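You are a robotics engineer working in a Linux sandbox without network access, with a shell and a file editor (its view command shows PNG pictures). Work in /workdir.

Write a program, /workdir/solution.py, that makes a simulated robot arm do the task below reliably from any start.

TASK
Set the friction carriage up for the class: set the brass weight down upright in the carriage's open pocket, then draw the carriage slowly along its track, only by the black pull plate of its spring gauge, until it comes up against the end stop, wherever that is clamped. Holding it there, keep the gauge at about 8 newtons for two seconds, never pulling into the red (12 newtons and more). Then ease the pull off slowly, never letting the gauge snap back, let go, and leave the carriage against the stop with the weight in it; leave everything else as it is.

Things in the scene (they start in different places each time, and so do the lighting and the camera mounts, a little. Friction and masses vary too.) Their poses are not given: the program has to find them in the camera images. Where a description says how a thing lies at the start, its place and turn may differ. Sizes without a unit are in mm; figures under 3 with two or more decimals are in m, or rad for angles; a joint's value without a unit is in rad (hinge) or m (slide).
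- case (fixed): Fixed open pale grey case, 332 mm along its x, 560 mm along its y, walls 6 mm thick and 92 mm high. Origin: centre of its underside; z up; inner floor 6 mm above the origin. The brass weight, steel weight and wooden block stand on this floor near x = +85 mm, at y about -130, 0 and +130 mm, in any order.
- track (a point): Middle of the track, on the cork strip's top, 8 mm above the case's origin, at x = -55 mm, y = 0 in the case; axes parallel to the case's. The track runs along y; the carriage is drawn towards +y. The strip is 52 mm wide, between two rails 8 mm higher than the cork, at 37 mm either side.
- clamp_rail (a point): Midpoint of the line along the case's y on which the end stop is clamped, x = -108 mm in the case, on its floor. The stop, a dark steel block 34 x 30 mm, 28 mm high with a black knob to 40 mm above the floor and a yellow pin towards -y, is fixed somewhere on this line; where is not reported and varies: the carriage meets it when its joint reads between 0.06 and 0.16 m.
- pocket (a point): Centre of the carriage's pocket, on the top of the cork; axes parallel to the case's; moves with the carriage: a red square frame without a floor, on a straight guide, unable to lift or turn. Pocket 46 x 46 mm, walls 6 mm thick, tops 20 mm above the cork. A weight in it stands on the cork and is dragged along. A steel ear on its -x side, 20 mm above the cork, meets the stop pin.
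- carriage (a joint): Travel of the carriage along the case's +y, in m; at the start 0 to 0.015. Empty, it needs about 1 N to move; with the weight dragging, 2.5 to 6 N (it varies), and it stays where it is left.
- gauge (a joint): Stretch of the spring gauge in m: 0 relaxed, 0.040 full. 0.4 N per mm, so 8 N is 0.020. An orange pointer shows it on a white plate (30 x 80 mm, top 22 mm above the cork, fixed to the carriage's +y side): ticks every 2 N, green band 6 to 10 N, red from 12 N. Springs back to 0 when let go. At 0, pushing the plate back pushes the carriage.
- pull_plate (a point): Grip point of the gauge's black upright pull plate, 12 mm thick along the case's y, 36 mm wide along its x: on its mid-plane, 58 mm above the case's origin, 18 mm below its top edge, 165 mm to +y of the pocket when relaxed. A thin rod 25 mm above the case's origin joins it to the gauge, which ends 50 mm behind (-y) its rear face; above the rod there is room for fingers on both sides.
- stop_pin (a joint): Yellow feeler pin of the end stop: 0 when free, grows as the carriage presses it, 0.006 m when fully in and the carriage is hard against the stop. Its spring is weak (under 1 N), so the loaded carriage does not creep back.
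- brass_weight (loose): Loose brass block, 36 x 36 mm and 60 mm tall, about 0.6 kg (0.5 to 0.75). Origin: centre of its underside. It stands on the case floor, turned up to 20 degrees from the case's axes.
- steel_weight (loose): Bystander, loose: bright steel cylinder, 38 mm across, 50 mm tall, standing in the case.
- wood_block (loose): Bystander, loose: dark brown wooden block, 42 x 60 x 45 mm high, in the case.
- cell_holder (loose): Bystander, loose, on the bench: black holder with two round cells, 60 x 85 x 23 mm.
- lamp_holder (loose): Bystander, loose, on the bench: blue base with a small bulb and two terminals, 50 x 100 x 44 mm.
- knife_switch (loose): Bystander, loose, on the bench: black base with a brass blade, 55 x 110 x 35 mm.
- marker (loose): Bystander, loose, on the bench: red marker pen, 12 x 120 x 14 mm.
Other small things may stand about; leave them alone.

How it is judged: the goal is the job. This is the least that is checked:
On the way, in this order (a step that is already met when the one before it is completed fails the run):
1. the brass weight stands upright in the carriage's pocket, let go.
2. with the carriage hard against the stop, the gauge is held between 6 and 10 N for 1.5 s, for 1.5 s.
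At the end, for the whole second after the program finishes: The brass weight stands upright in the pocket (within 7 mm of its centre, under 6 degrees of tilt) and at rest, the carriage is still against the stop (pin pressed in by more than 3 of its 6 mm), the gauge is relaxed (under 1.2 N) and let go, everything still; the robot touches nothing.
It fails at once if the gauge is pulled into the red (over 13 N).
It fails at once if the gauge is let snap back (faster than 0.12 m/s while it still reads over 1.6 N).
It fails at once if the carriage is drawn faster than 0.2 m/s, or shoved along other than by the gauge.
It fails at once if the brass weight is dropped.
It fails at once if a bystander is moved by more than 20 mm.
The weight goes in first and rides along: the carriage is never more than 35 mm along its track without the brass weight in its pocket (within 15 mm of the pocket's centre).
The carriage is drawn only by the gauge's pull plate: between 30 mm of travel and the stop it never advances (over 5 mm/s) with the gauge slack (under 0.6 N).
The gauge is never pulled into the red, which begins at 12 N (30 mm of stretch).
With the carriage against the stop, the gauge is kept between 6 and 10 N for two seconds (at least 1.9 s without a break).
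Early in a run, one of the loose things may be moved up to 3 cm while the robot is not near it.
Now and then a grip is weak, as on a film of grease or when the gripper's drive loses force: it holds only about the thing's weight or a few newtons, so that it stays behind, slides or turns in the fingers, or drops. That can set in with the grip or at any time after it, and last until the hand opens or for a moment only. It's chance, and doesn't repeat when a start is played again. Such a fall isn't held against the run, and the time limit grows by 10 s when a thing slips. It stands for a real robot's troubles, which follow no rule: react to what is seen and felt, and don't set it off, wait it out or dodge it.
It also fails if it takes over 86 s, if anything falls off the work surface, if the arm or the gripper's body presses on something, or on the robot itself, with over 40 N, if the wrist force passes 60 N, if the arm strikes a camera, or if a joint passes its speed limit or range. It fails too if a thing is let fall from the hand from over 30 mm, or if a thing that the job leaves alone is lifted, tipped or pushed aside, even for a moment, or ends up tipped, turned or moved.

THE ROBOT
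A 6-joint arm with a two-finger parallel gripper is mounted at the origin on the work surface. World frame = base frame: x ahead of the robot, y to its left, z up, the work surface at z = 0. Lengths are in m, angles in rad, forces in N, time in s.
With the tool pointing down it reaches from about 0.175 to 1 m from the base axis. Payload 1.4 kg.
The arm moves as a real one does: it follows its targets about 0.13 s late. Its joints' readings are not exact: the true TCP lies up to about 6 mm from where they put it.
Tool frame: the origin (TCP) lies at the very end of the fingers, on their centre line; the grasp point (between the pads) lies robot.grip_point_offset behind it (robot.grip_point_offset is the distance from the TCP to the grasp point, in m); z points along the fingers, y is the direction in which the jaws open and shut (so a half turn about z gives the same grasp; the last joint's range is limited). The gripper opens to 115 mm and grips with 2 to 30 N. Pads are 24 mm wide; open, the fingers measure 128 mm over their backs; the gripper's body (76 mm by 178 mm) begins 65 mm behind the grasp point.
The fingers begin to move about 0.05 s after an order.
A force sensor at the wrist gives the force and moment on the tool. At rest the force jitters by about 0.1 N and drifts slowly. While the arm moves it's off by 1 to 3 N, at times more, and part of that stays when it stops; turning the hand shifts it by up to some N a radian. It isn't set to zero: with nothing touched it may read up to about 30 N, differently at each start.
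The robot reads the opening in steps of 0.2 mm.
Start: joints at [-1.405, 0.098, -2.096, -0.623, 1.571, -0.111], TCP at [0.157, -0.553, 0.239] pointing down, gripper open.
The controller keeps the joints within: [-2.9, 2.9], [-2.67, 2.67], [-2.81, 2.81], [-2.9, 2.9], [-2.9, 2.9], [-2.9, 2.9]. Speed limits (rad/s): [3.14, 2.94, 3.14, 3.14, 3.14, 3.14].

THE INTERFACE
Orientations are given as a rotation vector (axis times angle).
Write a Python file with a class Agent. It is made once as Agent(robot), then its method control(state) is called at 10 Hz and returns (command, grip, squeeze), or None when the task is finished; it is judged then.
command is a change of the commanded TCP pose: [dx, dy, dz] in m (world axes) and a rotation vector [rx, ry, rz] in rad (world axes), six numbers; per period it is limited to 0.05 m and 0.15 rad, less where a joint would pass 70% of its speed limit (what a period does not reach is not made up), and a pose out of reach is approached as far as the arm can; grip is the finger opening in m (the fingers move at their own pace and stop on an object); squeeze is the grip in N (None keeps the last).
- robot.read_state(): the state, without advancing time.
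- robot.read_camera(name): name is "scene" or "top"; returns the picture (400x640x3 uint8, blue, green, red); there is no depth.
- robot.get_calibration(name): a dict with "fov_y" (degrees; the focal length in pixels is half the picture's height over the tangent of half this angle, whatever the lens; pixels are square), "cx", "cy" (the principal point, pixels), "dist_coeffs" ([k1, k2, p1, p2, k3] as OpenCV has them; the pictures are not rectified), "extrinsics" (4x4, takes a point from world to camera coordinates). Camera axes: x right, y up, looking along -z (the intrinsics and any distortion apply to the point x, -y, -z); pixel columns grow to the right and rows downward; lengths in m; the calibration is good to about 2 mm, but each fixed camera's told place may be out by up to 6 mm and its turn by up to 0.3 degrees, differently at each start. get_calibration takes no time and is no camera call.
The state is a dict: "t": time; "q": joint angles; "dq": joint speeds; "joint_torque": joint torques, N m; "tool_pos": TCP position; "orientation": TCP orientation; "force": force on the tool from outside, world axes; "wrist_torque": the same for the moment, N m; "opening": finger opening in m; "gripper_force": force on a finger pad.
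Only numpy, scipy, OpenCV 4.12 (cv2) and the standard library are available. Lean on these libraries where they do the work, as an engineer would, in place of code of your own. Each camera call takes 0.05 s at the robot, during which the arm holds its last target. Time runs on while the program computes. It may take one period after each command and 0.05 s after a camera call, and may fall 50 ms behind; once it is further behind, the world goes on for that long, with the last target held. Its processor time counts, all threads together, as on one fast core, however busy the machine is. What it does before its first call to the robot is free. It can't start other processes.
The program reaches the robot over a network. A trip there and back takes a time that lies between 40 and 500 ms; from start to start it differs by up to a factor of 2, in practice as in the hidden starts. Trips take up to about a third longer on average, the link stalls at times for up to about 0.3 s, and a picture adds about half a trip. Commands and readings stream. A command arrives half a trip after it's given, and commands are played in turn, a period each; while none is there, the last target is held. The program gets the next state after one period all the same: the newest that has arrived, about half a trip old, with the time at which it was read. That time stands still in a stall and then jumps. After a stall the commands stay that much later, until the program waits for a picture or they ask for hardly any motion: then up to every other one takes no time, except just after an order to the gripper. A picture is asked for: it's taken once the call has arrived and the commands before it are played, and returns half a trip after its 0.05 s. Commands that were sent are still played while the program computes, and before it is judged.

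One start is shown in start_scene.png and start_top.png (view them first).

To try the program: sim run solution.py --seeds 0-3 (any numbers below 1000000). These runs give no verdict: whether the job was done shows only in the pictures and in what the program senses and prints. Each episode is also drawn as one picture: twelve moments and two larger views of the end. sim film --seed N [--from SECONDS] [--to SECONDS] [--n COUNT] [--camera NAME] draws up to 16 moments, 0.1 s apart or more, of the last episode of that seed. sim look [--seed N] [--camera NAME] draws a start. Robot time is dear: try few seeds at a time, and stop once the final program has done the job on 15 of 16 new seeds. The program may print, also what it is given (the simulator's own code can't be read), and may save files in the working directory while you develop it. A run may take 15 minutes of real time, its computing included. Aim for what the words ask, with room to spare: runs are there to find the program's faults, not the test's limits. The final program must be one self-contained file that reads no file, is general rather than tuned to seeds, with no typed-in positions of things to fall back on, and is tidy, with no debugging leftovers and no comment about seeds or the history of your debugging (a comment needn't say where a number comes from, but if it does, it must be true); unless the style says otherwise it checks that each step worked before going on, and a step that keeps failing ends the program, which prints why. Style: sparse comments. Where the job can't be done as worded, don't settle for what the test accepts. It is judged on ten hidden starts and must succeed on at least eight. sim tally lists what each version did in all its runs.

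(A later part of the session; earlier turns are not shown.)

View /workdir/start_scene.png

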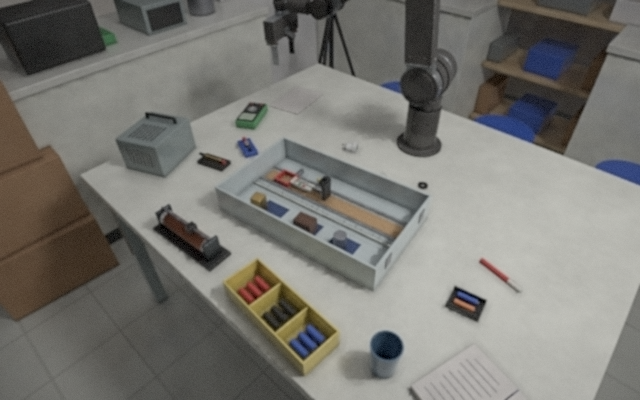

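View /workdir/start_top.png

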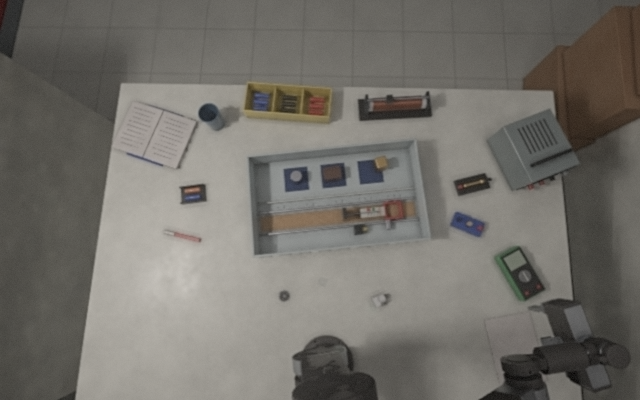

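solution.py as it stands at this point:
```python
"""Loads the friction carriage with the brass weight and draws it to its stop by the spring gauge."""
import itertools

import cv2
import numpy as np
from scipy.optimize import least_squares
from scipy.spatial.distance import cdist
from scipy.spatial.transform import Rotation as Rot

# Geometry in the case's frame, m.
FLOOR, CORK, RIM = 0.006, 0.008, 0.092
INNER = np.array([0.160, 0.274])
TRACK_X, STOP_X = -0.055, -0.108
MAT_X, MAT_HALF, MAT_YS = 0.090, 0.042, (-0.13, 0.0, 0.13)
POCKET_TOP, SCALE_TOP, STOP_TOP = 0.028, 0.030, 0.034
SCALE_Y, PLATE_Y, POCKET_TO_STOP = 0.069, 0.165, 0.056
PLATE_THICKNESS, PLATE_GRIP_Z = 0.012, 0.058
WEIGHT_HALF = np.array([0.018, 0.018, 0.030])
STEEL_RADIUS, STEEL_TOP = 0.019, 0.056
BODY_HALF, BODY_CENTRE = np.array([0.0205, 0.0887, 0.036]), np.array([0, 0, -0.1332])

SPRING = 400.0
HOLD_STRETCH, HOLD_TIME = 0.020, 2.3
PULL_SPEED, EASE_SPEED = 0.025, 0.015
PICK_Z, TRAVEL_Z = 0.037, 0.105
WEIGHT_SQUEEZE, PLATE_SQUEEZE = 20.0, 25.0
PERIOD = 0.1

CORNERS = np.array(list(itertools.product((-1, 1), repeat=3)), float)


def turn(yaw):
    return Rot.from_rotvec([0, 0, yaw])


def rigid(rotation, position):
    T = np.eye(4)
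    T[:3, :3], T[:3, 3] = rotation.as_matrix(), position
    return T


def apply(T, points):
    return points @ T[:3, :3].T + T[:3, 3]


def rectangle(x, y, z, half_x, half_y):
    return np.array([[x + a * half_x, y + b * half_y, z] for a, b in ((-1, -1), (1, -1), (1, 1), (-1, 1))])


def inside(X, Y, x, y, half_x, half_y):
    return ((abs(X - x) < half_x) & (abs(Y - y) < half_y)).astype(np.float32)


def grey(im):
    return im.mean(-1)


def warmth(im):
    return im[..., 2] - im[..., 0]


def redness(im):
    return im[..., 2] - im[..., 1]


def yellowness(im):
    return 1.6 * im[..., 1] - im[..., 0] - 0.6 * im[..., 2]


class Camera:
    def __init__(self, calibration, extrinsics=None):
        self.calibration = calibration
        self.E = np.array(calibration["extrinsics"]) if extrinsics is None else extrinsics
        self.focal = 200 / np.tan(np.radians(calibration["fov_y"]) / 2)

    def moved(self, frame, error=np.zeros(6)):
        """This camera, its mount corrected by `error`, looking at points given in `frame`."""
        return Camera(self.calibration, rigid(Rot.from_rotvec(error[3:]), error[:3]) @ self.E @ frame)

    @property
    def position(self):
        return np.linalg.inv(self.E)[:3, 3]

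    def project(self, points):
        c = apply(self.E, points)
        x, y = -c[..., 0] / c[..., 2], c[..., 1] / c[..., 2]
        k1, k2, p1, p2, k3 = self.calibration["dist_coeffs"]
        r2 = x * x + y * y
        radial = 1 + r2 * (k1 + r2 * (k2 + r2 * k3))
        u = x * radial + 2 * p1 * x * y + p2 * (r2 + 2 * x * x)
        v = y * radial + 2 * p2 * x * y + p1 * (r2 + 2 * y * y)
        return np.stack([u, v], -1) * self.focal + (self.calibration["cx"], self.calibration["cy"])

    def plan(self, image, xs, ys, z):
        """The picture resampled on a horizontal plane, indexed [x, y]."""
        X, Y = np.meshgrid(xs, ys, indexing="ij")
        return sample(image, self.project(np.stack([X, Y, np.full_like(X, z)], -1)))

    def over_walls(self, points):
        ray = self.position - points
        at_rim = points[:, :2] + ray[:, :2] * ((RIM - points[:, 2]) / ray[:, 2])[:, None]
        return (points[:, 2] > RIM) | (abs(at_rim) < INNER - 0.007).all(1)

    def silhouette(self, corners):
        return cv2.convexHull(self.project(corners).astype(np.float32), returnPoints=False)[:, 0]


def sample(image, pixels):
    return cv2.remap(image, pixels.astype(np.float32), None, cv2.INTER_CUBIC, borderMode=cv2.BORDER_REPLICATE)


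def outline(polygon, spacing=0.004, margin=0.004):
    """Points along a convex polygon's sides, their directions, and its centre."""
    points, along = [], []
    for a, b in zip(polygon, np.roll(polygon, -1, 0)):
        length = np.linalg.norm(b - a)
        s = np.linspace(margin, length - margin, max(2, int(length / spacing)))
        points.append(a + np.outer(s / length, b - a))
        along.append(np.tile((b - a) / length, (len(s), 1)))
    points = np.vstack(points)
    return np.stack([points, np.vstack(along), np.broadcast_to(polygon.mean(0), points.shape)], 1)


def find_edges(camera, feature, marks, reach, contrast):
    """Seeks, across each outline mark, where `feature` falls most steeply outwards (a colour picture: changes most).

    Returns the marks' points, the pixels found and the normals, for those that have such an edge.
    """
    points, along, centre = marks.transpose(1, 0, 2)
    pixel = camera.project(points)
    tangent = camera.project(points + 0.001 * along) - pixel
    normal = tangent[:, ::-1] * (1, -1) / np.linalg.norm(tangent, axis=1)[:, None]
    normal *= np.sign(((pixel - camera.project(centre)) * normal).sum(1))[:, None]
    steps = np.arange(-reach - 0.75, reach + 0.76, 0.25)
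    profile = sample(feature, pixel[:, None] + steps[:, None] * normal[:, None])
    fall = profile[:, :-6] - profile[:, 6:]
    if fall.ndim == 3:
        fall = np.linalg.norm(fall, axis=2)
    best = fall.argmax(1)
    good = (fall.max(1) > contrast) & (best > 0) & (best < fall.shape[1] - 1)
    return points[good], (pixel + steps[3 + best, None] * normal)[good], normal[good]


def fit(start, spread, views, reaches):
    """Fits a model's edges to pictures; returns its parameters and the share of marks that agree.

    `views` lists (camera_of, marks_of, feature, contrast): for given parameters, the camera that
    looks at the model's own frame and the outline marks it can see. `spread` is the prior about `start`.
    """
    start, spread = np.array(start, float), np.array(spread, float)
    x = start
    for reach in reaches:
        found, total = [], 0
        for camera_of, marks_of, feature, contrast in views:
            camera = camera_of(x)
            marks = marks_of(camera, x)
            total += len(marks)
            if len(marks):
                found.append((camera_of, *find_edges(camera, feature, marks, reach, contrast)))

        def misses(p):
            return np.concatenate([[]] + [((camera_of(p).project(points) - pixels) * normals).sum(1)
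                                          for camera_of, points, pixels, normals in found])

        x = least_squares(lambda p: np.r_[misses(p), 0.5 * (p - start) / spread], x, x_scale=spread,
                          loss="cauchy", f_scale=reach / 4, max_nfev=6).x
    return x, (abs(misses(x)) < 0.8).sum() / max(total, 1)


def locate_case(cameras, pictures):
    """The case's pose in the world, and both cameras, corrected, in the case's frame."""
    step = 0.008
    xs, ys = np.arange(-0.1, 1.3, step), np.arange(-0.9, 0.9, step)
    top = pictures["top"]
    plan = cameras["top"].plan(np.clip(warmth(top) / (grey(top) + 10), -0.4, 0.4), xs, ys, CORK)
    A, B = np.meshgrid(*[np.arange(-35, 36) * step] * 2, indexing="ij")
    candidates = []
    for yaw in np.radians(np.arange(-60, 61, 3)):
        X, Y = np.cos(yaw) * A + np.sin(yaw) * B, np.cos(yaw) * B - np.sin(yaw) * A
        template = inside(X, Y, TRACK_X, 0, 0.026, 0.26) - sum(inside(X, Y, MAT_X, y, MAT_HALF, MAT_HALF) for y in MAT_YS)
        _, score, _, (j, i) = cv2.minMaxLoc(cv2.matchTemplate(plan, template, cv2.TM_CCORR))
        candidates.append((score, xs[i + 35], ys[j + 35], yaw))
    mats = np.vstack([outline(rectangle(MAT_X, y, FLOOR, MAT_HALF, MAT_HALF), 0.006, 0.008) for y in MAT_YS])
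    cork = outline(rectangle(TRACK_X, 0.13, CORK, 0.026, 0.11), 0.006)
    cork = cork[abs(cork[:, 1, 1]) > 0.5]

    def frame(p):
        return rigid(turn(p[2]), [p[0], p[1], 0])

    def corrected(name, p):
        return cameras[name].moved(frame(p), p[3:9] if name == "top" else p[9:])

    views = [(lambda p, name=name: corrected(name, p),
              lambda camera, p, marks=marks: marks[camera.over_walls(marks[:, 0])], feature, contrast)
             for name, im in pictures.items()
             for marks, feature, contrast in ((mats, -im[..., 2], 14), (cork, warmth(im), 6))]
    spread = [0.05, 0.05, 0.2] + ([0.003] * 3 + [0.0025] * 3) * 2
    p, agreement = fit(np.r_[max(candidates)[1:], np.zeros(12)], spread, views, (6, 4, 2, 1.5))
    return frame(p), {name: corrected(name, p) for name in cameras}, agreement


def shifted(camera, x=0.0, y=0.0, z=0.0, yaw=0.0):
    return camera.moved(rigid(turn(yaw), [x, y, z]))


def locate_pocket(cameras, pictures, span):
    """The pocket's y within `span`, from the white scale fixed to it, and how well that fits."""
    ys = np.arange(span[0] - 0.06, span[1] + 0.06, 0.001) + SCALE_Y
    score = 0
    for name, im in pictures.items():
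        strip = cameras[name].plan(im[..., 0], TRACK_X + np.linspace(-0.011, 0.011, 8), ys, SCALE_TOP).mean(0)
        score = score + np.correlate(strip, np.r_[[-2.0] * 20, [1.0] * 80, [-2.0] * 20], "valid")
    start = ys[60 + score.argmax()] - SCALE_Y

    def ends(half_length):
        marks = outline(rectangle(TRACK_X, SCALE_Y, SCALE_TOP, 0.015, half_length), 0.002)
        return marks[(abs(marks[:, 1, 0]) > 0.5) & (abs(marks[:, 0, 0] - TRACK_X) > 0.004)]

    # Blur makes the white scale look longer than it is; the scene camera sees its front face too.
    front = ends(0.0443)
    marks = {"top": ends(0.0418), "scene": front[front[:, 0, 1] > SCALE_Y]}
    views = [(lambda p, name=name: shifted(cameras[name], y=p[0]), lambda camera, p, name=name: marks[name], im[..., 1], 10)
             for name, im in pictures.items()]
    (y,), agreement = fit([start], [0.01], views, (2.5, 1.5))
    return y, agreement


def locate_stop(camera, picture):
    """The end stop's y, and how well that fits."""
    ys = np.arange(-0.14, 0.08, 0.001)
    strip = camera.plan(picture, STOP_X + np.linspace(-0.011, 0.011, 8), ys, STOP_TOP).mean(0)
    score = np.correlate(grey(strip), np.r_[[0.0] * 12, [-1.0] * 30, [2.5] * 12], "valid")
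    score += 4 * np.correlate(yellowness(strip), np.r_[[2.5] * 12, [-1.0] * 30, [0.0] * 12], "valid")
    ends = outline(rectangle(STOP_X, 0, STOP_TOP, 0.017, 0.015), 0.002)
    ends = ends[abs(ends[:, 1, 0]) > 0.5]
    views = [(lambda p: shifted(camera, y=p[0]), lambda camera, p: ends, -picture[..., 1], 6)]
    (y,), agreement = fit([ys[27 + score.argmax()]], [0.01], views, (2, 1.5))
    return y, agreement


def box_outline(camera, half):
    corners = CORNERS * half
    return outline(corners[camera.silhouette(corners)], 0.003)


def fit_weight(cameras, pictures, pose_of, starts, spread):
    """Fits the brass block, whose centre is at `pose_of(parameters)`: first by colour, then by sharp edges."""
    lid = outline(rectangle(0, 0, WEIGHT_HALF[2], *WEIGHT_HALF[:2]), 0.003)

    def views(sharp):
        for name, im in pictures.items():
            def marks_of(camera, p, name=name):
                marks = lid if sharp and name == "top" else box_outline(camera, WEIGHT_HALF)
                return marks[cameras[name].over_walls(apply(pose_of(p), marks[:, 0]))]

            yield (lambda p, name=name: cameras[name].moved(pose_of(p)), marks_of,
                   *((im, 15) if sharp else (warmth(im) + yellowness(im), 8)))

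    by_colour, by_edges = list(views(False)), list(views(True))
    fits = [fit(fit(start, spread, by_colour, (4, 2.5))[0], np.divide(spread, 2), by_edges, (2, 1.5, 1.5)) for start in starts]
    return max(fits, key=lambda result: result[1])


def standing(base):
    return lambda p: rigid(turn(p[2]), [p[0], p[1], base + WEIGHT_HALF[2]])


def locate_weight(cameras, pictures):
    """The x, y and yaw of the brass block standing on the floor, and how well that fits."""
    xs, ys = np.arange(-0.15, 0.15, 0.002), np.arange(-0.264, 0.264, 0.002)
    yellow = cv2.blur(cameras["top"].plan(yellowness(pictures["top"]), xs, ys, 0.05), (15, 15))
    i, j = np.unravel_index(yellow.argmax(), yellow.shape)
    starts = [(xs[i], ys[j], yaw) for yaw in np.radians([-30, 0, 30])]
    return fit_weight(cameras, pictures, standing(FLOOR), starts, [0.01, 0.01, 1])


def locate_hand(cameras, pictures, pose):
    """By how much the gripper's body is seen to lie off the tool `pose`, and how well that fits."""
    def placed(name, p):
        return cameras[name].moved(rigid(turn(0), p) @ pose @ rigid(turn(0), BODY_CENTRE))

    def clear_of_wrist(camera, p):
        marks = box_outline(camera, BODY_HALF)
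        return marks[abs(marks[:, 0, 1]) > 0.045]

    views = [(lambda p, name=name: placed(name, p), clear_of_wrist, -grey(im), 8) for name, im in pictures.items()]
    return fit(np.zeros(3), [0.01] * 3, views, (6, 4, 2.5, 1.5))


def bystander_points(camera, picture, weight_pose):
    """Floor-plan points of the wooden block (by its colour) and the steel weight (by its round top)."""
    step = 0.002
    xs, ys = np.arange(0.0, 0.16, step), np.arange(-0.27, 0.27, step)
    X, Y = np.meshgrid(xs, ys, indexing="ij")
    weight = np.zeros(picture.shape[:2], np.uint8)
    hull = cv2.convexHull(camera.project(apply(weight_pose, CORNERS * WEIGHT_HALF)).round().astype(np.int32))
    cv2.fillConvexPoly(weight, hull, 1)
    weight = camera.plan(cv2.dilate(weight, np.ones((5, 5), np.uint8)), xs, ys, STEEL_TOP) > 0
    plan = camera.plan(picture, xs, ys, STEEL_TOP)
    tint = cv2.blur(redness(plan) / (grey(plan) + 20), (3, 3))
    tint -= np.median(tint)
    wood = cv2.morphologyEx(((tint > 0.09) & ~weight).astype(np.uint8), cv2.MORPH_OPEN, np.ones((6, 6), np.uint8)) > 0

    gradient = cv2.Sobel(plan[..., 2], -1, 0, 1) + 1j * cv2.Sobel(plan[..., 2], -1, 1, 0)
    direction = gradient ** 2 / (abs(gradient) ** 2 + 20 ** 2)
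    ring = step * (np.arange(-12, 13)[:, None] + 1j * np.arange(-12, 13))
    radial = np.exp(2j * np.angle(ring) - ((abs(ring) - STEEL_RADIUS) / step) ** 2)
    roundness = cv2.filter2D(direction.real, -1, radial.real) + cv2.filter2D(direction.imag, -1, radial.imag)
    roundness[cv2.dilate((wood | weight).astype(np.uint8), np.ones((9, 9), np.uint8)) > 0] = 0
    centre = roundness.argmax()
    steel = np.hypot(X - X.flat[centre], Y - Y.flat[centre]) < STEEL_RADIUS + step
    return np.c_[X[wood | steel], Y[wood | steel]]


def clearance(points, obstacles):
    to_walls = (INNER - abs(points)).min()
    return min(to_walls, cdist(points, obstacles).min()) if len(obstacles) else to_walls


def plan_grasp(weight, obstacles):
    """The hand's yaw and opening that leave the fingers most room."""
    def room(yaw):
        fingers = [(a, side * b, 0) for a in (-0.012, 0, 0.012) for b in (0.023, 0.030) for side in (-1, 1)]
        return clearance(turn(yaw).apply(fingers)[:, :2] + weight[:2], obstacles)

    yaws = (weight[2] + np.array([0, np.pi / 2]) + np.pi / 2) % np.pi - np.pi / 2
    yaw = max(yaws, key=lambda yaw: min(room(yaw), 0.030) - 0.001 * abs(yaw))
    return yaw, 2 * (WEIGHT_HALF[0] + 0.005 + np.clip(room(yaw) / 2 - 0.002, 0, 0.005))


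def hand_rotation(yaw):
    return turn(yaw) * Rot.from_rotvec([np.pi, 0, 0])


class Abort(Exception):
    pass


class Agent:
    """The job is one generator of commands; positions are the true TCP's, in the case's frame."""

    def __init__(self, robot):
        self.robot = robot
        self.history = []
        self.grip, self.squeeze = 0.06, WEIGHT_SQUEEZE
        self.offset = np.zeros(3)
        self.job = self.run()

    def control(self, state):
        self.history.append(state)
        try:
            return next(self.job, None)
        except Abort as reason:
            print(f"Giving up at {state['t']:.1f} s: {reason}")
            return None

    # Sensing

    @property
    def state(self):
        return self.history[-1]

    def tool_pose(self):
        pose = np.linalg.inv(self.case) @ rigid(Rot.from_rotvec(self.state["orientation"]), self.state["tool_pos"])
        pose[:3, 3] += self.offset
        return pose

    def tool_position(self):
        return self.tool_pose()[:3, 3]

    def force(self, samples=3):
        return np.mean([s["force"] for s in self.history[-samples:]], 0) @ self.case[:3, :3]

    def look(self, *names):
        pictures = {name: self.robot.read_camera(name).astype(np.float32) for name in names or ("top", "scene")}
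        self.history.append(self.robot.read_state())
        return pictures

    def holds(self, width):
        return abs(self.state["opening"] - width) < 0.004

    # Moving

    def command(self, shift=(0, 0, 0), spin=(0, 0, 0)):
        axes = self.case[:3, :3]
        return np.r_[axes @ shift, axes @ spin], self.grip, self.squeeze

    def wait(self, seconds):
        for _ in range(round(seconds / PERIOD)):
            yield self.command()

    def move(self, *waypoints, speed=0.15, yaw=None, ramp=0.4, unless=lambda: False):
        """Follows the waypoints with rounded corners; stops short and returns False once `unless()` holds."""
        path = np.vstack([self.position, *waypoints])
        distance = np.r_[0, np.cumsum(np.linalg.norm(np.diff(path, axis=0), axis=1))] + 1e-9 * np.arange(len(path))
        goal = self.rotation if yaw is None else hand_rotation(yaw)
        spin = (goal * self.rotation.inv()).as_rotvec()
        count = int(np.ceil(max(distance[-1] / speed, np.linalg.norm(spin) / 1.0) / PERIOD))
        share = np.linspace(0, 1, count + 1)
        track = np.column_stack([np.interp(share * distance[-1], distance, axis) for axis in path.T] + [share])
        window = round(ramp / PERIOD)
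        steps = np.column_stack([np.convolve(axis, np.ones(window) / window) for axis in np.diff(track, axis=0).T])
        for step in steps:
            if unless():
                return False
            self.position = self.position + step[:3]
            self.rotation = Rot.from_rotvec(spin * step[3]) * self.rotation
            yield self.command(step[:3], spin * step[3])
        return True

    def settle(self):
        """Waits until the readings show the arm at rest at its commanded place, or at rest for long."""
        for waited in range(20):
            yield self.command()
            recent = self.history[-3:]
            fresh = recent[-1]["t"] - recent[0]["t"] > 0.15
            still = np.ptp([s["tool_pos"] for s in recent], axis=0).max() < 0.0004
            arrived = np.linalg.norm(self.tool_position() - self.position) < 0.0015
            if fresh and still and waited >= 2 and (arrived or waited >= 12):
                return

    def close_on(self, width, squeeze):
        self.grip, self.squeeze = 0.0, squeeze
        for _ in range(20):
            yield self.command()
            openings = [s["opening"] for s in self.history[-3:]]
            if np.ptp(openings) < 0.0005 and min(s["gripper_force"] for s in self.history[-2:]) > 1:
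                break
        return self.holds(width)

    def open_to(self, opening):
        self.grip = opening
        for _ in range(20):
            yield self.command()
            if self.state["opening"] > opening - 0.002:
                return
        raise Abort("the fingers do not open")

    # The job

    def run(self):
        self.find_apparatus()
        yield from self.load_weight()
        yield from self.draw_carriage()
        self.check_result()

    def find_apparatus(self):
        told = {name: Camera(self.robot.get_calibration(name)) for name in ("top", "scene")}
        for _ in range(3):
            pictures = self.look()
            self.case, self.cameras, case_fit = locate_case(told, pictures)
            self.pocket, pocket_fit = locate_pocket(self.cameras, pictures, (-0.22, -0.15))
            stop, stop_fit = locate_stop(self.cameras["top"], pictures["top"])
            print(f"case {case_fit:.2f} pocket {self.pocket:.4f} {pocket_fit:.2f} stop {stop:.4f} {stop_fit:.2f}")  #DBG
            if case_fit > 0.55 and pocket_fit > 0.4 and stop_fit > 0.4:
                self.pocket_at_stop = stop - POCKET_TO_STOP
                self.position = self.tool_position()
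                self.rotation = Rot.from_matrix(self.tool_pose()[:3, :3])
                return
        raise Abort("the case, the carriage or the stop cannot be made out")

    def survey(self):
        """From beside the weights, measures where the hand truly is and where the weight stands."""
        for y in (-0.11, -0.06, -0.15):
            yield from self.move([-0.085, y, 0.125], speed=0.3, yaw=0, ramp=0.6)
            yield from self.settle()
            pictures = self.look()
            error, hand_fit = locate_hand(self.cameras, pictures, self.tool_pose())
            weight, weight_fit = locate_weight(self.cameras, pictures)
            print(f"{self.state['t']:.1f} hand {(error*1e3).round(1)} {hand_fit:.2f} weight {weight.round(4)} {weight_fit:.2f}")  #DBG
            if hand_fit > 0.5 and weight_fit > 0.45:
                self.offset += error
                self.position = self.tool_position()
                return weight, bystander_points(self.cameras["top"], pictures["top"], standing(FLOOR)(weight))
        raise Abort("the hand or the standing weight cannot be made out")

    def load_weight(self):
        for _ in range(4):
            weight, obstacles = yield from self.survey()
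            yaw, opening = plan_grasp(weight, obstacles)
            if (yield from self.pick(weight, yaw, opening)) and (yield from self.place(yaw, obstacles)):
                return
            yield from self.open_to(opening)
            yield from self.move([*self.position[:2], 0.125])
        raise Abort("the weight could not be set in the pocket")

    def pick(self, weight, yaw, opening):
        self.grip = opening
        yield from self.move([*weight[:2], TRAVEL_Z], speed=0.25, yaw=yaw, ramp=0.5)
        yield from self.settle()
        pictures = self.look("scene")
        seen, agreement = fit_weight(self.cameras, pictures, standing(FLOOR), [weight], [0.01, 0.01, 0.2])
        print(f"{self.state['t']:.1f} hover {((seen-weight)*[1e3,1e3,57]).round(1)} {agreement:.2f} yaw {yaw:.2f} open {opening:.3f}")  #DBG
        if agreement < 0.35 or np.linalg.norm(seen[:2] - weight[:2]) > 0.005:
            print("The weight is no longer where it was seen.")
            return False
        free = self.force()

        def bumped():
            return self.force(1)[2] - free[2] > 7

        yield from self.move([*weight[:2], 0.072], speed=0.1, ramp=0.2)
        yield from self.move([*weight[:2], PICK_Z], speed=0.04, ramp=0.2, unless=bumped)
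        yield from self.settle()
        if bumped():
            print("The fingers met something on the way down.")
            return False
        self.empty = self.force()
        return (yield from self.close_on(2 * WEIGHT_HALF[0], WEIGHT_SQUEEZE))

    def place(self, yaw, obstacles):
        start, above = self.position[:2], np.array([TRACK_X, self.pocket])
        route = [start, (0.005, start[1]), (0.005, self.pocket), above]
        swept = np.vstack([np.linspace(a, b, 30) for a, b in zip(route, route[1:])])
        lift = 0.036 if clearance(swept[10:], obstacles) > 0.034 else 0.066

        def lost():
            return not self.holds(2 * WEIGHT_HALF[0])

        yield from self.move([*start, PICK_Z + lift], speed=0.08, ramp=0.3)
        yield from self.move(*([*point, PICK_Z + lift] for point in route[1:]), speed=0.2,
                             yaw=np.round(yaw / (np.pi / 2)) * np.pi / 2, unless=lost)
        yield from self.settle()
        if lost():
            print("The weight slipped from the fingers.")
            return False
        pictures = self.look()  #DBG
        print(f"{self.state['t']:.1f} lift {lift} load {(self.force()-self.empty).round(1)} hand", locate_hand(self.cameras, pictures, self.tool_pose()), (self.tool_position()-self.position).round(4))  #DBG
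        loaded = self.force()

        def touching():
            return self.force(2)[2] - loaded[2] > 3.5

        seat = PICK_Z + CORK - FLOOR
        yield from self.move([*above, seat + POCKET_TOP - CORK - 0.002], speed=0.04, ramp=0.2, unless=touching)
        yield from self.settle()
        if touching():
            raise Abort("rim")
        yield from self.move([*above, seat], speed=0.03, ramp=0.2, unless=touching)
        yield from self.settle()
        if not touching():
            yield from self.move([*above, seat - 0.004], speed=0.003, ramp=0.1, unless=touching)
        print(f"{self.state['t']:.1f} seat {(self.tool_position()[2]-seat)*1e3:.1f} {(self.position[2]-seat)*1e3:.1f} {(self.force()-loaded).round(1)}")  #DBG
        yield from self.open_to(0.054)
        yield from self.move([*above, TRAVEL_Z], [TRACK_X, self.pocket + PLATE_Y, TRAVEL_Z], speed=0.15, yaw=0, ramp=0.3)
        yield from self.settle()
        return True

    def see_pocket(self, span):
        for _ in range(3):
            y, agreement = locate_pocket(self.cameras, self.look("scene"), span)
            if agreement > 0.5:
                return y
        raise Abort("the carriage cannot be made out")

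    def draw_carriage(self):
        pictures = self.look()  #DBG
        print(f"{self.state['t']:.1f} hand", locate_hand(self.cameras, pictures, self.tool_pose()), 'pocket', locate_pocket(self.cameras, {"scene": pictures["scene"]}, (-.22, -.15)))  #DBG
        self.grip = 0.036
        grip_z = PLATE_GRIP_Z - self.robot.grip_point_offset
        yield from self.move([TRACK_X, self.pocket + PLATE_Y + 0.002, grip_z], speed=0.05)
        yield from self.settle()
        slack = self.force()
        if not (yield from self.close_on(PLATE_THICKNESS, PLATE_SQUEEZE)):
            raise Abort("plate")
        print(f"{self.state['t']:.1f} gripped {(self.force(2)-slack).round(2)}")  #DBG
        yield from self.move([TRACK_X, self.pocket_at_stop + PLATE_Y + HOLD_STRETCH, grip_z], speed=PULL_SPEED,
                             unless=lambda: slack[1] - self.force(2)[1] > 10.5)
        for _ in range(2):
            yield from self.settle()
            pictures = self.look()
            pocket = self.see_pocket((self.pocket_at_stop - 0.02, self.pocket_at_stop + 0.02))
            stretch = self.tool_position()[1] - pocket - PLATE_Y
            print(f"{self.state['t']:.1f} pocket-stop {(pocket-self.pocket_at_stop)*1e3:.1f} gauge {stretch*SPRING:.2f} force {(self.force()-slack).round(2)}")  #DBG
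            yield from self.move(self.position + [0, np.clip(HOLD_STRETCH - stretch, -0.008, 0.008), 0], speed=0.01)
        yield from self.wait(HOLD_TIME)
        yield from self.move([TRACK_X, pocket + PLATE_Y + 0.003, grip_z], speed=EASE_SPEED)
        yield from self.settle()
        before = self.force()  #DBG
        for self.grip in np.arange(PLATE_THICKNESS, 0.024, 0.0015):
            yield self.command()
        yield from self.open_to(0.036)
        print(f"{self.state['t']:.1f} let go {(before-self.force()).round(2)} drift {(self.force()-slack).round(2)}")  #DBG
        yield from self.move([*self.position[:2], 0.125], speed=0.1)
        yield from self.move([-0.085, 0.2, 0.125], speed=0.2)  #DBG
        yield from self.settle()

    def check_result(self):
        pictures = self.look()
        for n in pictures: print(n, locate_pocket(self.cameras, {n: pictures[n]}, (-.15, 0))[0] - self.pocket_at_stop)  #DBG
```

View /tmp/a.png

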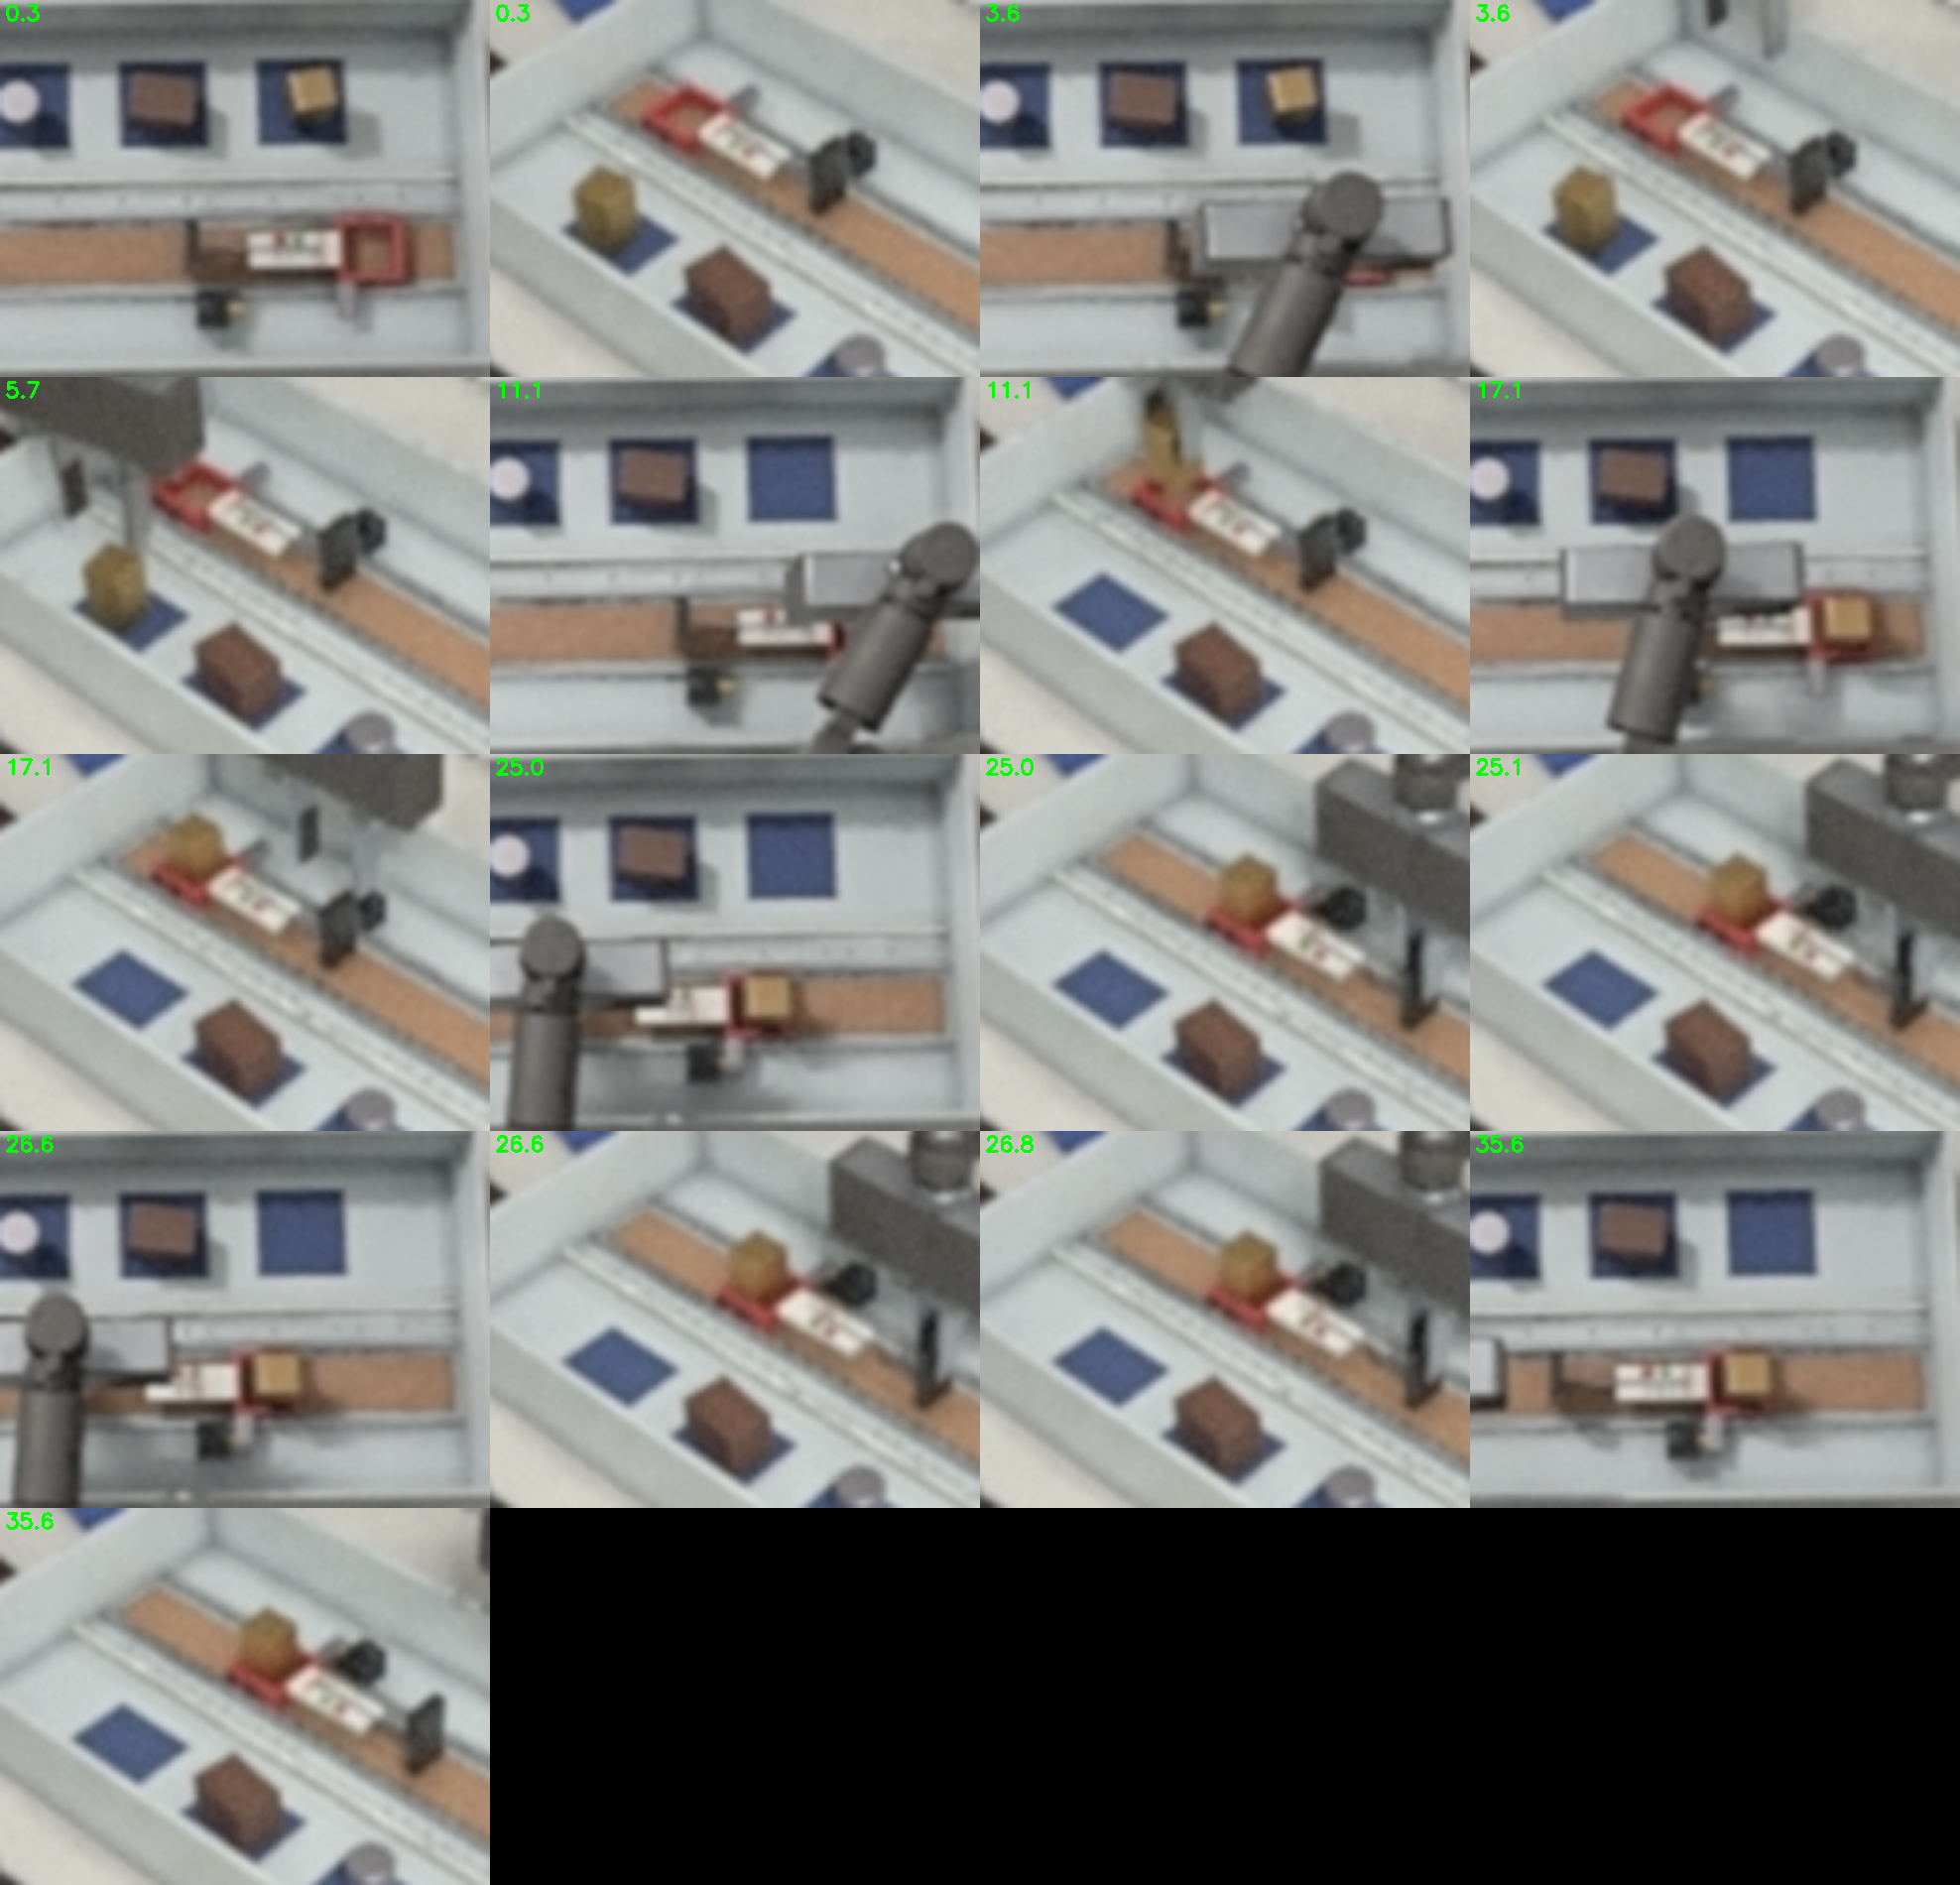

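```bash
cd /workdir; python3 - <<'E'
s=open('solution.py').read()
s=s.replace("0.069, 0.165, 0.056","0.069, 0.165, 0.052").replace("= 20.0, 25.0","= 16.0, 20.0")
a=s.index('    def load_weight');
s=s[:a]+'''    def load_weight(self):
        for _ in range(4):
            weight, obstacles = yield from self.survey()
            yaw, opening = plan_grasp(weight, obstacles)
            if (yield from self.pick(weight, yaw, opening)) and (yield from self.carry(yaw, obstacles)):
                yield from self.set_down()
            yield from self.open_to(opening)
            yield from self.move([*self.position[:2], TRAVEL_Z], speed=0.12)
            yield from self.move([TRACK_X, self.pocket + PLATE_Y, TRAVEL_Z], speed=0.25, yaw=0)
            yield from self.settle()
            if self.weight_in_pocket(self.look()):
                return
        raise Abort("the weight could not be set in the pocket")

    def weight_in_pocket(self, pictures):
        start = [TRACK_X, self.pocket, 0]
        seen, agreement = fit_weight(self.cameras, pictures, standing(CORK), [start], [0.01, 0.01, 0.2])
        print(f"{self.state['t']:.1f} in pocket {((seen-start)*[1e3,1e3,57]).round(1)} {agreement:.2f}")  #DBG
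        return agreement > 0.35 and abs(seen - start)[:2].max() < 0.008

    def pick(self, weight, yaw, opening):
        self.grip = opening
        yield from self.move([*weight[:2], TRAVEL_Z], speed=0.25, yaw=yaw, ramp=0.5)
        yield from self.settle()
        pictures = self.look("scene")
        seen, agreement = fit_weight(self.cameras, pictures, standing(FLOOR), [weight], [0.01, 0.01, 0.2])
        print(f"{self.state['t']:.1f} hover {((seen-weight)*[1e3,1e3,57]).round(1)} {agreement:.2f} yaw {yaw:.2f} open {opening:.3f}")  #DBG
        if agreement < 0.35 or np.linalg.norm(seen[:2] - weight[:2]) > 0.005:
            print("The weight is no longer where it was seen.")
            return False
        free = self.force()

        def bumped():
            return self.force(1)[2] - free[2] > 7

        yield from self.move([*weight[:2], 0.072], speed=0.1, ramp=0.2)
        yield from self.move([*weight[:2], PICK_Z], speed=0.04, ramp=0.2, unless=bumped)
        yield from self.settle()
        if bumped():
            print("The fingers met something on the way down.")
            return False
        self.empty = self.force()
        return (yield from self.close_on(2 * WEIGHT_HALF[0], WEIGHT_SQUEEZE))

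    def lost(self):
        return not self.holds(2 * WEIGHT_HALF[0])

    def carry(self, yaw, obstacles):
        start = self.position[:2]
        route = [start, (0.005, start[1]), (0.005, self.pocket), (TRACK_X, self.pocket)]
        swept = np.vstack([np.linspace(a, b, 30) for a, b in zip(route, route[1:])])
        lift = 0.036 if clearance(swept[10:], obstacles) > 0.034 else 0.066
        yield from self.move([*start, PICK_Z + 0.008], speed=0.04, ramp=0.2)
        yield from self.settle()
        print(f"{self.state['t']:.1f} lift {lift} load {(self.force()-self.empty).round(1)}")  #DBG
        if self.lost() or self.empty[2] - self.force()[2] < 3.5:
            print("The weight did not come up.")
            yield from self.move([*start, PICK_Z], speed=0.03, ramp=0.2)
            return False
        yield from self.move([*start, PICK_Z + lift], speed=0.1, ramp=0.2)
        yield from self.move(*([*point, PICK_Z + lift] for point in route[1:]), speed=0.2,
                             yaw=np.round(yaw / (np.pi / 2)) * np.pi / 2, unless=self.lost)
        yield from self.settle()
        if self.lost():
            print("The weight slipped from the fingers.")
        return not self.lost()

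    def set_down(self):
        above = self.position[:2]
        pictures = self.look()  #DBG
        hp = self.tool_pose()  #DBG
        e, a = locate_hand(self.cameras, pictures, hp)  #DBG
        w, b = fit_weight(self.cameras, {"scene": pictures["scene"]}, lambda p: hp @ rigid(Rot.from_rotvec([0, p[2], 0]), [p[0], 0, p[1]]) @ rigid(hand_rotation(0), [0, 0, 0.001]), [[0, 0, 0]], [0.01, 0.01, 0.3])  #DBG
        print(f"{self.state['t']:.1f} hand {(e*1e3).round(1)} {a:.2f} held {(w*[1e3,1e3,57]).round(1)} {b:.2f}")  #DBG
        loaded = self.force()

        def touching():
            return self.force(2)[2] - loaded[2] > 3.5

        seat = PICK_Z + CORK - FLOOR
        yield from self.move([*above, seat + POCKET_TOP - CORK - 0.003], speed=0.04, ramp=0.2, unless=touching)
        yield from self.settle()
        if touching():
            print("rim")
        yield from self.move([*above, seat], speed=0.02, ramp=0.2, unless=touching)
        yield from self.settle()
        if not touching():
            yield from self.move([*above, seat - 0.005], speed=0.003, ramp=0.1, unless=touching)
        print(f"{self.state['t']:.1f} seat {(self.tool_position()[2]-seat)*1e3:.1f} {(self.position[2]-seat)*1e3:.1f} {(self.force()-loaded).round(1)}")  #DBG

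    def see_pocket(self, span):
        for _ in range(3):
            y, agreement = locate_pocket(self.cameras, self.look("scene"), span)
            if agreement > 0.5:
                return y
        raise Abort("the carriage cannot be made out")

    def draw_carriage(self):
        for _ in range(3):
            held = (yield from self.take_plate()) and (yield from self.pull_and_hold())
            yield from self.ease_off()
            if held:
                yield from self.move([*self.position[:2], 0.125], speed=0.1)
                yield from self.settle()
                return
        raise Abort("the gauge could not be held at the stop")

    def take_plate(self):
        self.grip = 0.036
        yield from self.move([TRACK_X, self.pocket + PLATE_Y + 0.002, PLATE_GRIP_Z - self.robot.grip_point_offset], speed=0.05)
        yield from self.settle()
        self.slack = self.force()
        return (yield from self.close_on(PLATE_THICKNESS, PLATE_SQUEEZE))

    def pull_felt(self):
        return self.slack[1] - self.force()[1]

    def pull_and_hold(self):
        def trouble():
            return not self.holds(PLATE_THICKNESS) or self.pull_felt() > 10.5

        print(f"{self.state['t']:.1f} gripped {(self.force(2)-self.slack).round(2)}")  #DBG
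        goal, speed = self.pocket_at_stop + PLATE_Y + HOLD_STRETCH, PULL_SPEED
        for _ in range(3):
            yield from self.move([TRACK_X, goal, self.position[2]], speed=speed, unless=trouble)
            yield from self.settle()
            since = self.state["t"]
            self.pocket = self.see_pocket((self.pocket - 0.01, self.pocket_at_stop + 0.015))
            if not self.holds(PLATE_THICKNESS):
                break
            relaxed = self.tool_position()[1] - PLATE_Y
            stretch = np.median([relaxed - self.pocket, relaxed - self.pocket_at_stop, self.pull_felt() / SPRING])
            print(f"{self.state['t']:.1f} pocket-stop {(self.pocket-self.pocket_at_stop)*1e3:.1f} gauge {(relaxed - self.pocket)*SPRING:.2f} {(relaxed - self.pocket_at_stop)*SPRING:.2f} force {(self.force()-self.slack).round(2)}")  #DBG
            if self.pocket < self.pocket_at_stop - 0.006:
                break
            if abs(stretch - HOLD_STRETCH) < 0.0015:
                while self.state["t"] < since + HOLD_TIME and self.holds(PLATE_THICKNESS):
                    yield self.command()
                if self.holds(PLATE_THICKNESS):
                    return True
                break
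            goal, speed = self.position[1] + np.clip(HOLD_STRETCH - stretch, -0.006, 0.006), 0.01
        print("The pull had to be broken off.")
        return False

    def ease_off(self):
        yield from self.move([TRACK_X, min(self.position[1], self.pocket + PLATE_Y + 0.003), self.position[2]], speed=EASE_SPEED)
        yield from self.settle()
        before = self.force()  #DBG
        for widening in np.arange(0, 0.012, 0.0015) + self.state["opening"]:
            self.grip = widening
            yield self.command()
        yield from self.open_to(max(self.grip, 0.036))
        print(f"{self.state['t']:.1f} let go {(before-self.force()).round(2)} drift {(self.force()-self.slack).round(2)}")  #DBG

    def check_result(self):
        pictures = self.look()
        print("end", [round(1e3*(locate_pocket(self.cameras, {n: pictures[n]}, (-.15, 0))[0] - self.pocket_at_stop), 1) for n in pictures])  #DBG
        self.weight_in_pocket(pictures)
'''
open('solution.py','w').write(s)
E
cat solution.py logtail.py > dev.py; sim run dev.py --seeds 0,1,2,4,5,6,7,8
```

```text
seed 0: ran (40.03 s, 0.28 s of it while the program computed)
  peaks (forces smoothed over 0.04 s; joint_speed as a share of its limit): {'wrist_N': 10.9, 'joint_speed': 0.38}
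  printed:
    case 0.89 pocket -0.1816 1.00 stop -0.0047 0.88
    3.9 hand [ 0.3  0.6 -2.9] 0.80 weight [0.0855 0.0552 0.1328] 0.89
    6.6 hover [ 0.6  0.7 -0.4] 0.90 yaw -1.44 open 0.056
    10.1 lift 0.036 load [-0.  -0.1 -7.1]
    13.7 hand [0.3 0.8 1.3] 0.65 held [ 0.2  1.2 -6. ] 0.75
    16.9 seat -0.9 -2.4 [-1.7  0.7  4.2]
    21.1 in pocket [-0.9  1.2 -2.2] 0.52
    23.8 gripped [-0.17 -1.04 -0.02]
    30.8 pocket-stop 1.2 gauge 7.16 7.64 force [ 1.67 -7.82  3.49]
    36.7 let go [-0.93 -2.82  7.38] drift [0.28 0.2  0.13]
    end [np.float64(-0.3), np.float64(-0.0)]
    38.6 in pocket [ 0.9 -5.2 -3.9] 0.60
    /workdir/data/run_20446322400.pkl
seed 1: ran (35.96 s, 0.38 s of it while the program computed)
  peaks (forces smoothed over 0.04 s; joint_speed as a share of its limit): {'wrist_N': 8.99, 'joint_speed': 0.23}
  printed:
    case 0.91 pocket -0.1889 1.00 stop -0.0404 0.79
    4.5 hand [-1.3 10.2 -2.3] 0.73 weight [ 0.0719 -0.1205  0.2596] 0.68
    6.4 hover [1.6 0.8 1.4] 0.61 yaw 0.26 open 0.056
    9.9 lift 0.036 load [ 0.  -0.1 -5. ]
    12.5 hand [-0.1  0.3 -0.8] 0.85 held [-2.2  4.1 -1.7] 0.61
    15.8 seat -0.8 -2.1 [-1.2  1.   3.3]
    19.0 in pocket [  3.4   3.  -23.5] 0.54
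    21.8 gripped [-0.21 -0.67  0.3 ]
    27.3 pocket-stop -0.0 gauge 7.61 7.60 force [ 3.81 -7.17  1.07]
    32.5 let go [ 0.21 -1.66  7.1 ] drift [0.02 0.47 0.  ]
    end [np.float64(-0.3), np.float64(-0.9)]
    34.5 in pocket [ 0.3 -3.7 -0.9] 0.66
    /workdir/data/run_20444801550.pkl
seed 2: ran (53.3 s, 0.61 s of it while the program computed)
  peaks (forces smoothed over 0.04 s; joint_speed as a share of its limit): {'wrist_N': 8.65, 'joint_speed': 0.19}
  printed:
    case 0.87 pocket -0.1863 1.00 stop -0.0185 0.85
    3.8 hand [-2.5  3.7 -0.9] 0.64 weight [ 0.0755  0.0322 -0.1144] 0.65
    6.0 hover [ -4.7   3.3 -22.6] 0.60 yaw -0.11 open 0.056
    The weight is no longer where it was seen.
    8.3 in pocket [ -0.9 -12.4   8.5] 0.33
    10.2 hand [-0.1 -0.1 -0.9] 0.65 weight [ 0.0759  0.0319 -0.1531] 0.77
    12.4 hover [ -4.3   6.6 -21.1] 0.62 yaw -0.15 open 0.056
    The weight is no longer where it was seen.
    14.8 in pocket [ -0.9 -12.    6.7] 0.38
    16.6 hand [0.6 1.1 1. ] 0.65 weight [ 0.0755  0.0324 -0.1587] 0.77
    18.9 hover [ -2.2   2.5 -12.6] 0.70 yaw -0.16 open 0.056
    22.6 lift 0.036 load [ 0.1 -0.6 -7. ]
    26.2 hand [ 0.3 -0.2  0.4] 0.73 held [ 1.7 -1.8  4.4] 0.79
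    29.6 seat -0.8 -2.4 [-0.4  0.1  2.5]
    33.4 in pocket [ 2.4  1.4 -4.2] 0.55
    36.2 gripped [-1.03 -0.51  0.29]
    43.0 pocket-stop 5.5 gauge 5.43 7.62 force [ 1.76 -6.98  0.37]
    44.3 pocket-stop 4.1 gauge 6.90 8.54 force [ 1.88 -7.67  0.62]
    49.8 let go [ 1.7  -2.03  1.75] drift [0.13 0.19 0.07]
    end [np.float64(0.3), np.float64(2.9)]
    51.9 in pocket [ 2.4 -6.8  1.5] 0.56
    /workdir/data/run_20461274253.pkl
seed 4: ran (28.94 s, 0.21 s of it while the program computed)
  peaks (forces smoothed over 0.04 s; joint_speed as a share of its limit): {'wrist_N': 9.29, 'joint_speed': 0.21}
  printed:
    case 0.84 pocket -0.1886 1.00 stop -0.0429 0.85
    3.7 hand [-4.   0.4 -2.4] 0.50 weight [0.0651 0.0258 0.0764] 0.76
    5.9 hover [ 0.3  0.2 -2.3] 0.69 yaw 0.08 open 0.056
    9.1 lift 0.036 load [ 0.4 -1.1 -0.8]
    The weight did not come up.
    12.6 in pocket [5.  1.  3.7] 0.41
    15.2 gripped [-0.58 -0.94  0.16]
    20.6 pocket-stop -1.5 gauge 8.08 7.46 force [ 4.37 -7.52  1.64]
    25.7 let go [ 1.52 -0.43  6.3 ] drift [-0.13 -0.43 -0.12]
    end [np.float64(-0.5), np.float64(-2.7)]
    27.6 in pocket [ 4.4  5.5 -0.9] 0.40
    /workdir/data/run_20440777471.pkl
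seed 5: ran (28.76 s, 0.31 s of it while the program computed)
  peaks (forces smoothed over 0.04 s; joint_speed as a share of its limit): {'wrist_N': 8.45, 'joint_speed': 0.22}
  printed:
    case 0.92 pocket -0.1900 1.00 stop -0.0427 0.82
    4.2 hand [-1.   1.5 -2.4] 0.83 weight [ 0.1108 -0.1408  0.0753] 0.92
    6.5 hover [0.6 0.  8.3] 0.82 yaw 0.08 open 0.056
    9.8 lift 0.036 load [ 0.2 -0.3 -5.2]
    12.4 hand [ 0.  -0.4  0.4] 0.85 held [-1.   0.8  1.2] 0.70
    15.7 seat -1.1 -2.4 [-0.9  0.5  3. ]
    18.9 in pocket [-0.1  0.9  0.7] 0.58
    21.5 gripped [-0.49 -0.81  0.18]
    Giving up at 26.8 s: the carriage cannot be made out
    /workdir/data/run_20467038476.pkl
seed 6: ran (37.68 s, 0.2 s of it while the program computed)
  peaks (forces smoothed over 0.04 s; joint_speed as a share of its limit): {'wrist_N': 9.7, 'joint_speed': 0.28}
  printed:
    case 0.85 pocket -0.1905 1.00 stop -0.0247 0.82
    4.3 hand [ 0.   1.2 -1. ] 0.62 weight [ 0.0727  0.0257 -0.4977] 0.65
    6.5 hover [ -3.7  -0.6 -11. ] 0.56 yaw -0.50 open 0.056
    10.0 lift 0.036 load [ 0.1  0.  -7. ]
    13.6 hand [ 0.2  1.2 -0. ] 0.82 held [1.3 2.4 2.8] 0.63
    16.7 seat -0.7 -2.1 [-2.1  1.   4.8]
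    20.1 in pocket [ 1.6  2.  -0.7] 0.57
    22.9 gripped [-0.74 -0.71  0.06]
    29.1 pocket-stop -2.1 gauge 8.42 7.60 force [ 6.4  -7.68 -2.58]
    34.3 let go [ 5.47 -0.11  0.04] drift [ 0.24 -0.16  0.52]
    end [np.float64(1.3), np.float64(-2.0)]
    36.3 in pocket [ 2.2 -1.7  0.8] 0.59
    /workdir/data/run_20482050423.pkl
seed 7: ran (35.35 s, 0.4 s of it while the program computed)
  peaks (forces smoothed over 0.04 s; joint_speed as a share of its limit): {'wrist_N': 11.67, 'joint_speed': 0.25}
  printed:
    case 0.89 pocket -0.1954 1.00 stop -0.0088 1.00
    4.4 hand [-4.5  0.7 -2.3] 0.86 weight [ 0.1118 -0.1574  0.7982] 0.77
    6.8 hover [10.3 12.   9.6] 0.45 yaw -0.77 open 0.056
    The weight is no longer where it was seen.
    9.4 in pocket [6.9 8.8 1.2] 0.38
    11.1 hand [0.5 0.1 0.3] 0.87 weight [ 0.1112 -0.1578 -0.7225] 0.79
    13.4 hover [11.8 13.4 10.1] 0.60 yaw -0.72 open 0.056
    The weight is no longer where it was seen.
    16.1 in pocket [6.4 7.3 5. ] 0.41
    18.7 gripped [-0.77 -0.56  0.28]
    25.8 pocket-stop 0.1 gauge 7.52 7.58 force [ 2.85 -6.73  6.93]
    31.9 let go [ 2.16 -0.86  7.44] drift [ 0.18 -0.19  0.15]
    end [np.float64(-0.0), np.float64(-0.5)]
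    33.9 in pocket [6.  8.2 3. ] 0.29
    /workdir/data/run_20477732459.pkl
seed 8: ran (31.87 s, 0.75 s of it while the program computed)
  peaks (forces smoothed over 0.04 s; joint_speed as a share of its limit): {'wrist_N': 1.45, 'joint_speed': 0.25}
  printed:
    case 0.85 pocket -0.1848 0.83 stop -0.0415 0.94
    4.5 hand [-2.4 -1.5 -5.2] 0.59 weight [ 0.1018 -0.1335 -0.5803] 0.78
    6.7 hover [ 6.5 10.3  1.5] 0.55 yaw -0.58 open 0.056
    The weight is no longer where it was seen.
    9.2 in pocket [ 2.6 11.4  5.1] 0.38
    11.0 hand [-2.6 -1.2 -2. ] 0.59 weight [ 0.1017 -0.1333 -0.583 ] 0.76
    13.2 hover [6.5 9.9 1. ] 0.56 yaw -0.58 open 0.056
    The weight is no longer where it was seen.
    15.7 in pocket [ 2.5 12.1  7.3] 0.41
    17.5 hand [-2.6 -1.7 -2. ] 0.46 weight [ 0.1017 -0.1335 -0.5673] 0.78
    19.3 hand [3.  1.  2.1] 0.64 weight [ 0.1017 -0.133  -0.5723] 0.80
    21.6 hover [ 5.7  8.4 -7.7] 0.36 yaw -0.57 open 0.056
    The weight is no longer where it was seen.
    24.1 in pocket [ 4.2 11.7  7.2] 0.49
    25.9 hand [-2.6 -1.  -1.7] 0.61 weight [ 0.1016 -0.1334 -0.5571] 0.81
    28.0 hover [  5.9   8.8 -10. ] 0.48 yaw -0.56 open 0.056
    The weight is no longer where it was seen.
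    30.5 in pocket [ 3.  11.8  5.6] 0.41
    Giving up at 30.1 s: the weight could not be set in the pocket
    /workdir/data/run_20492496094.pkl
seed 0 drawn, picture: /workdir/pics/film_18_0.png
seed 1 drawn, picture: /workdir/pics/film_18_1.png
seed 2 drawn, picture: /workdir/pics/film_18_2.png
seed 4 drawn, picture: /workdir/pics/film_18_4.png
seed 5 drawn, picture: /workdir/pics/film_18_5.png
seed 6 drawn, picture: /workdir/pics/film_18_6.png
seed 7 drawn, picture: /workdir/pics/film_18_7.png
seed 8 drawn, picture: /workdir/pics/film_18_8.png
8 run
```

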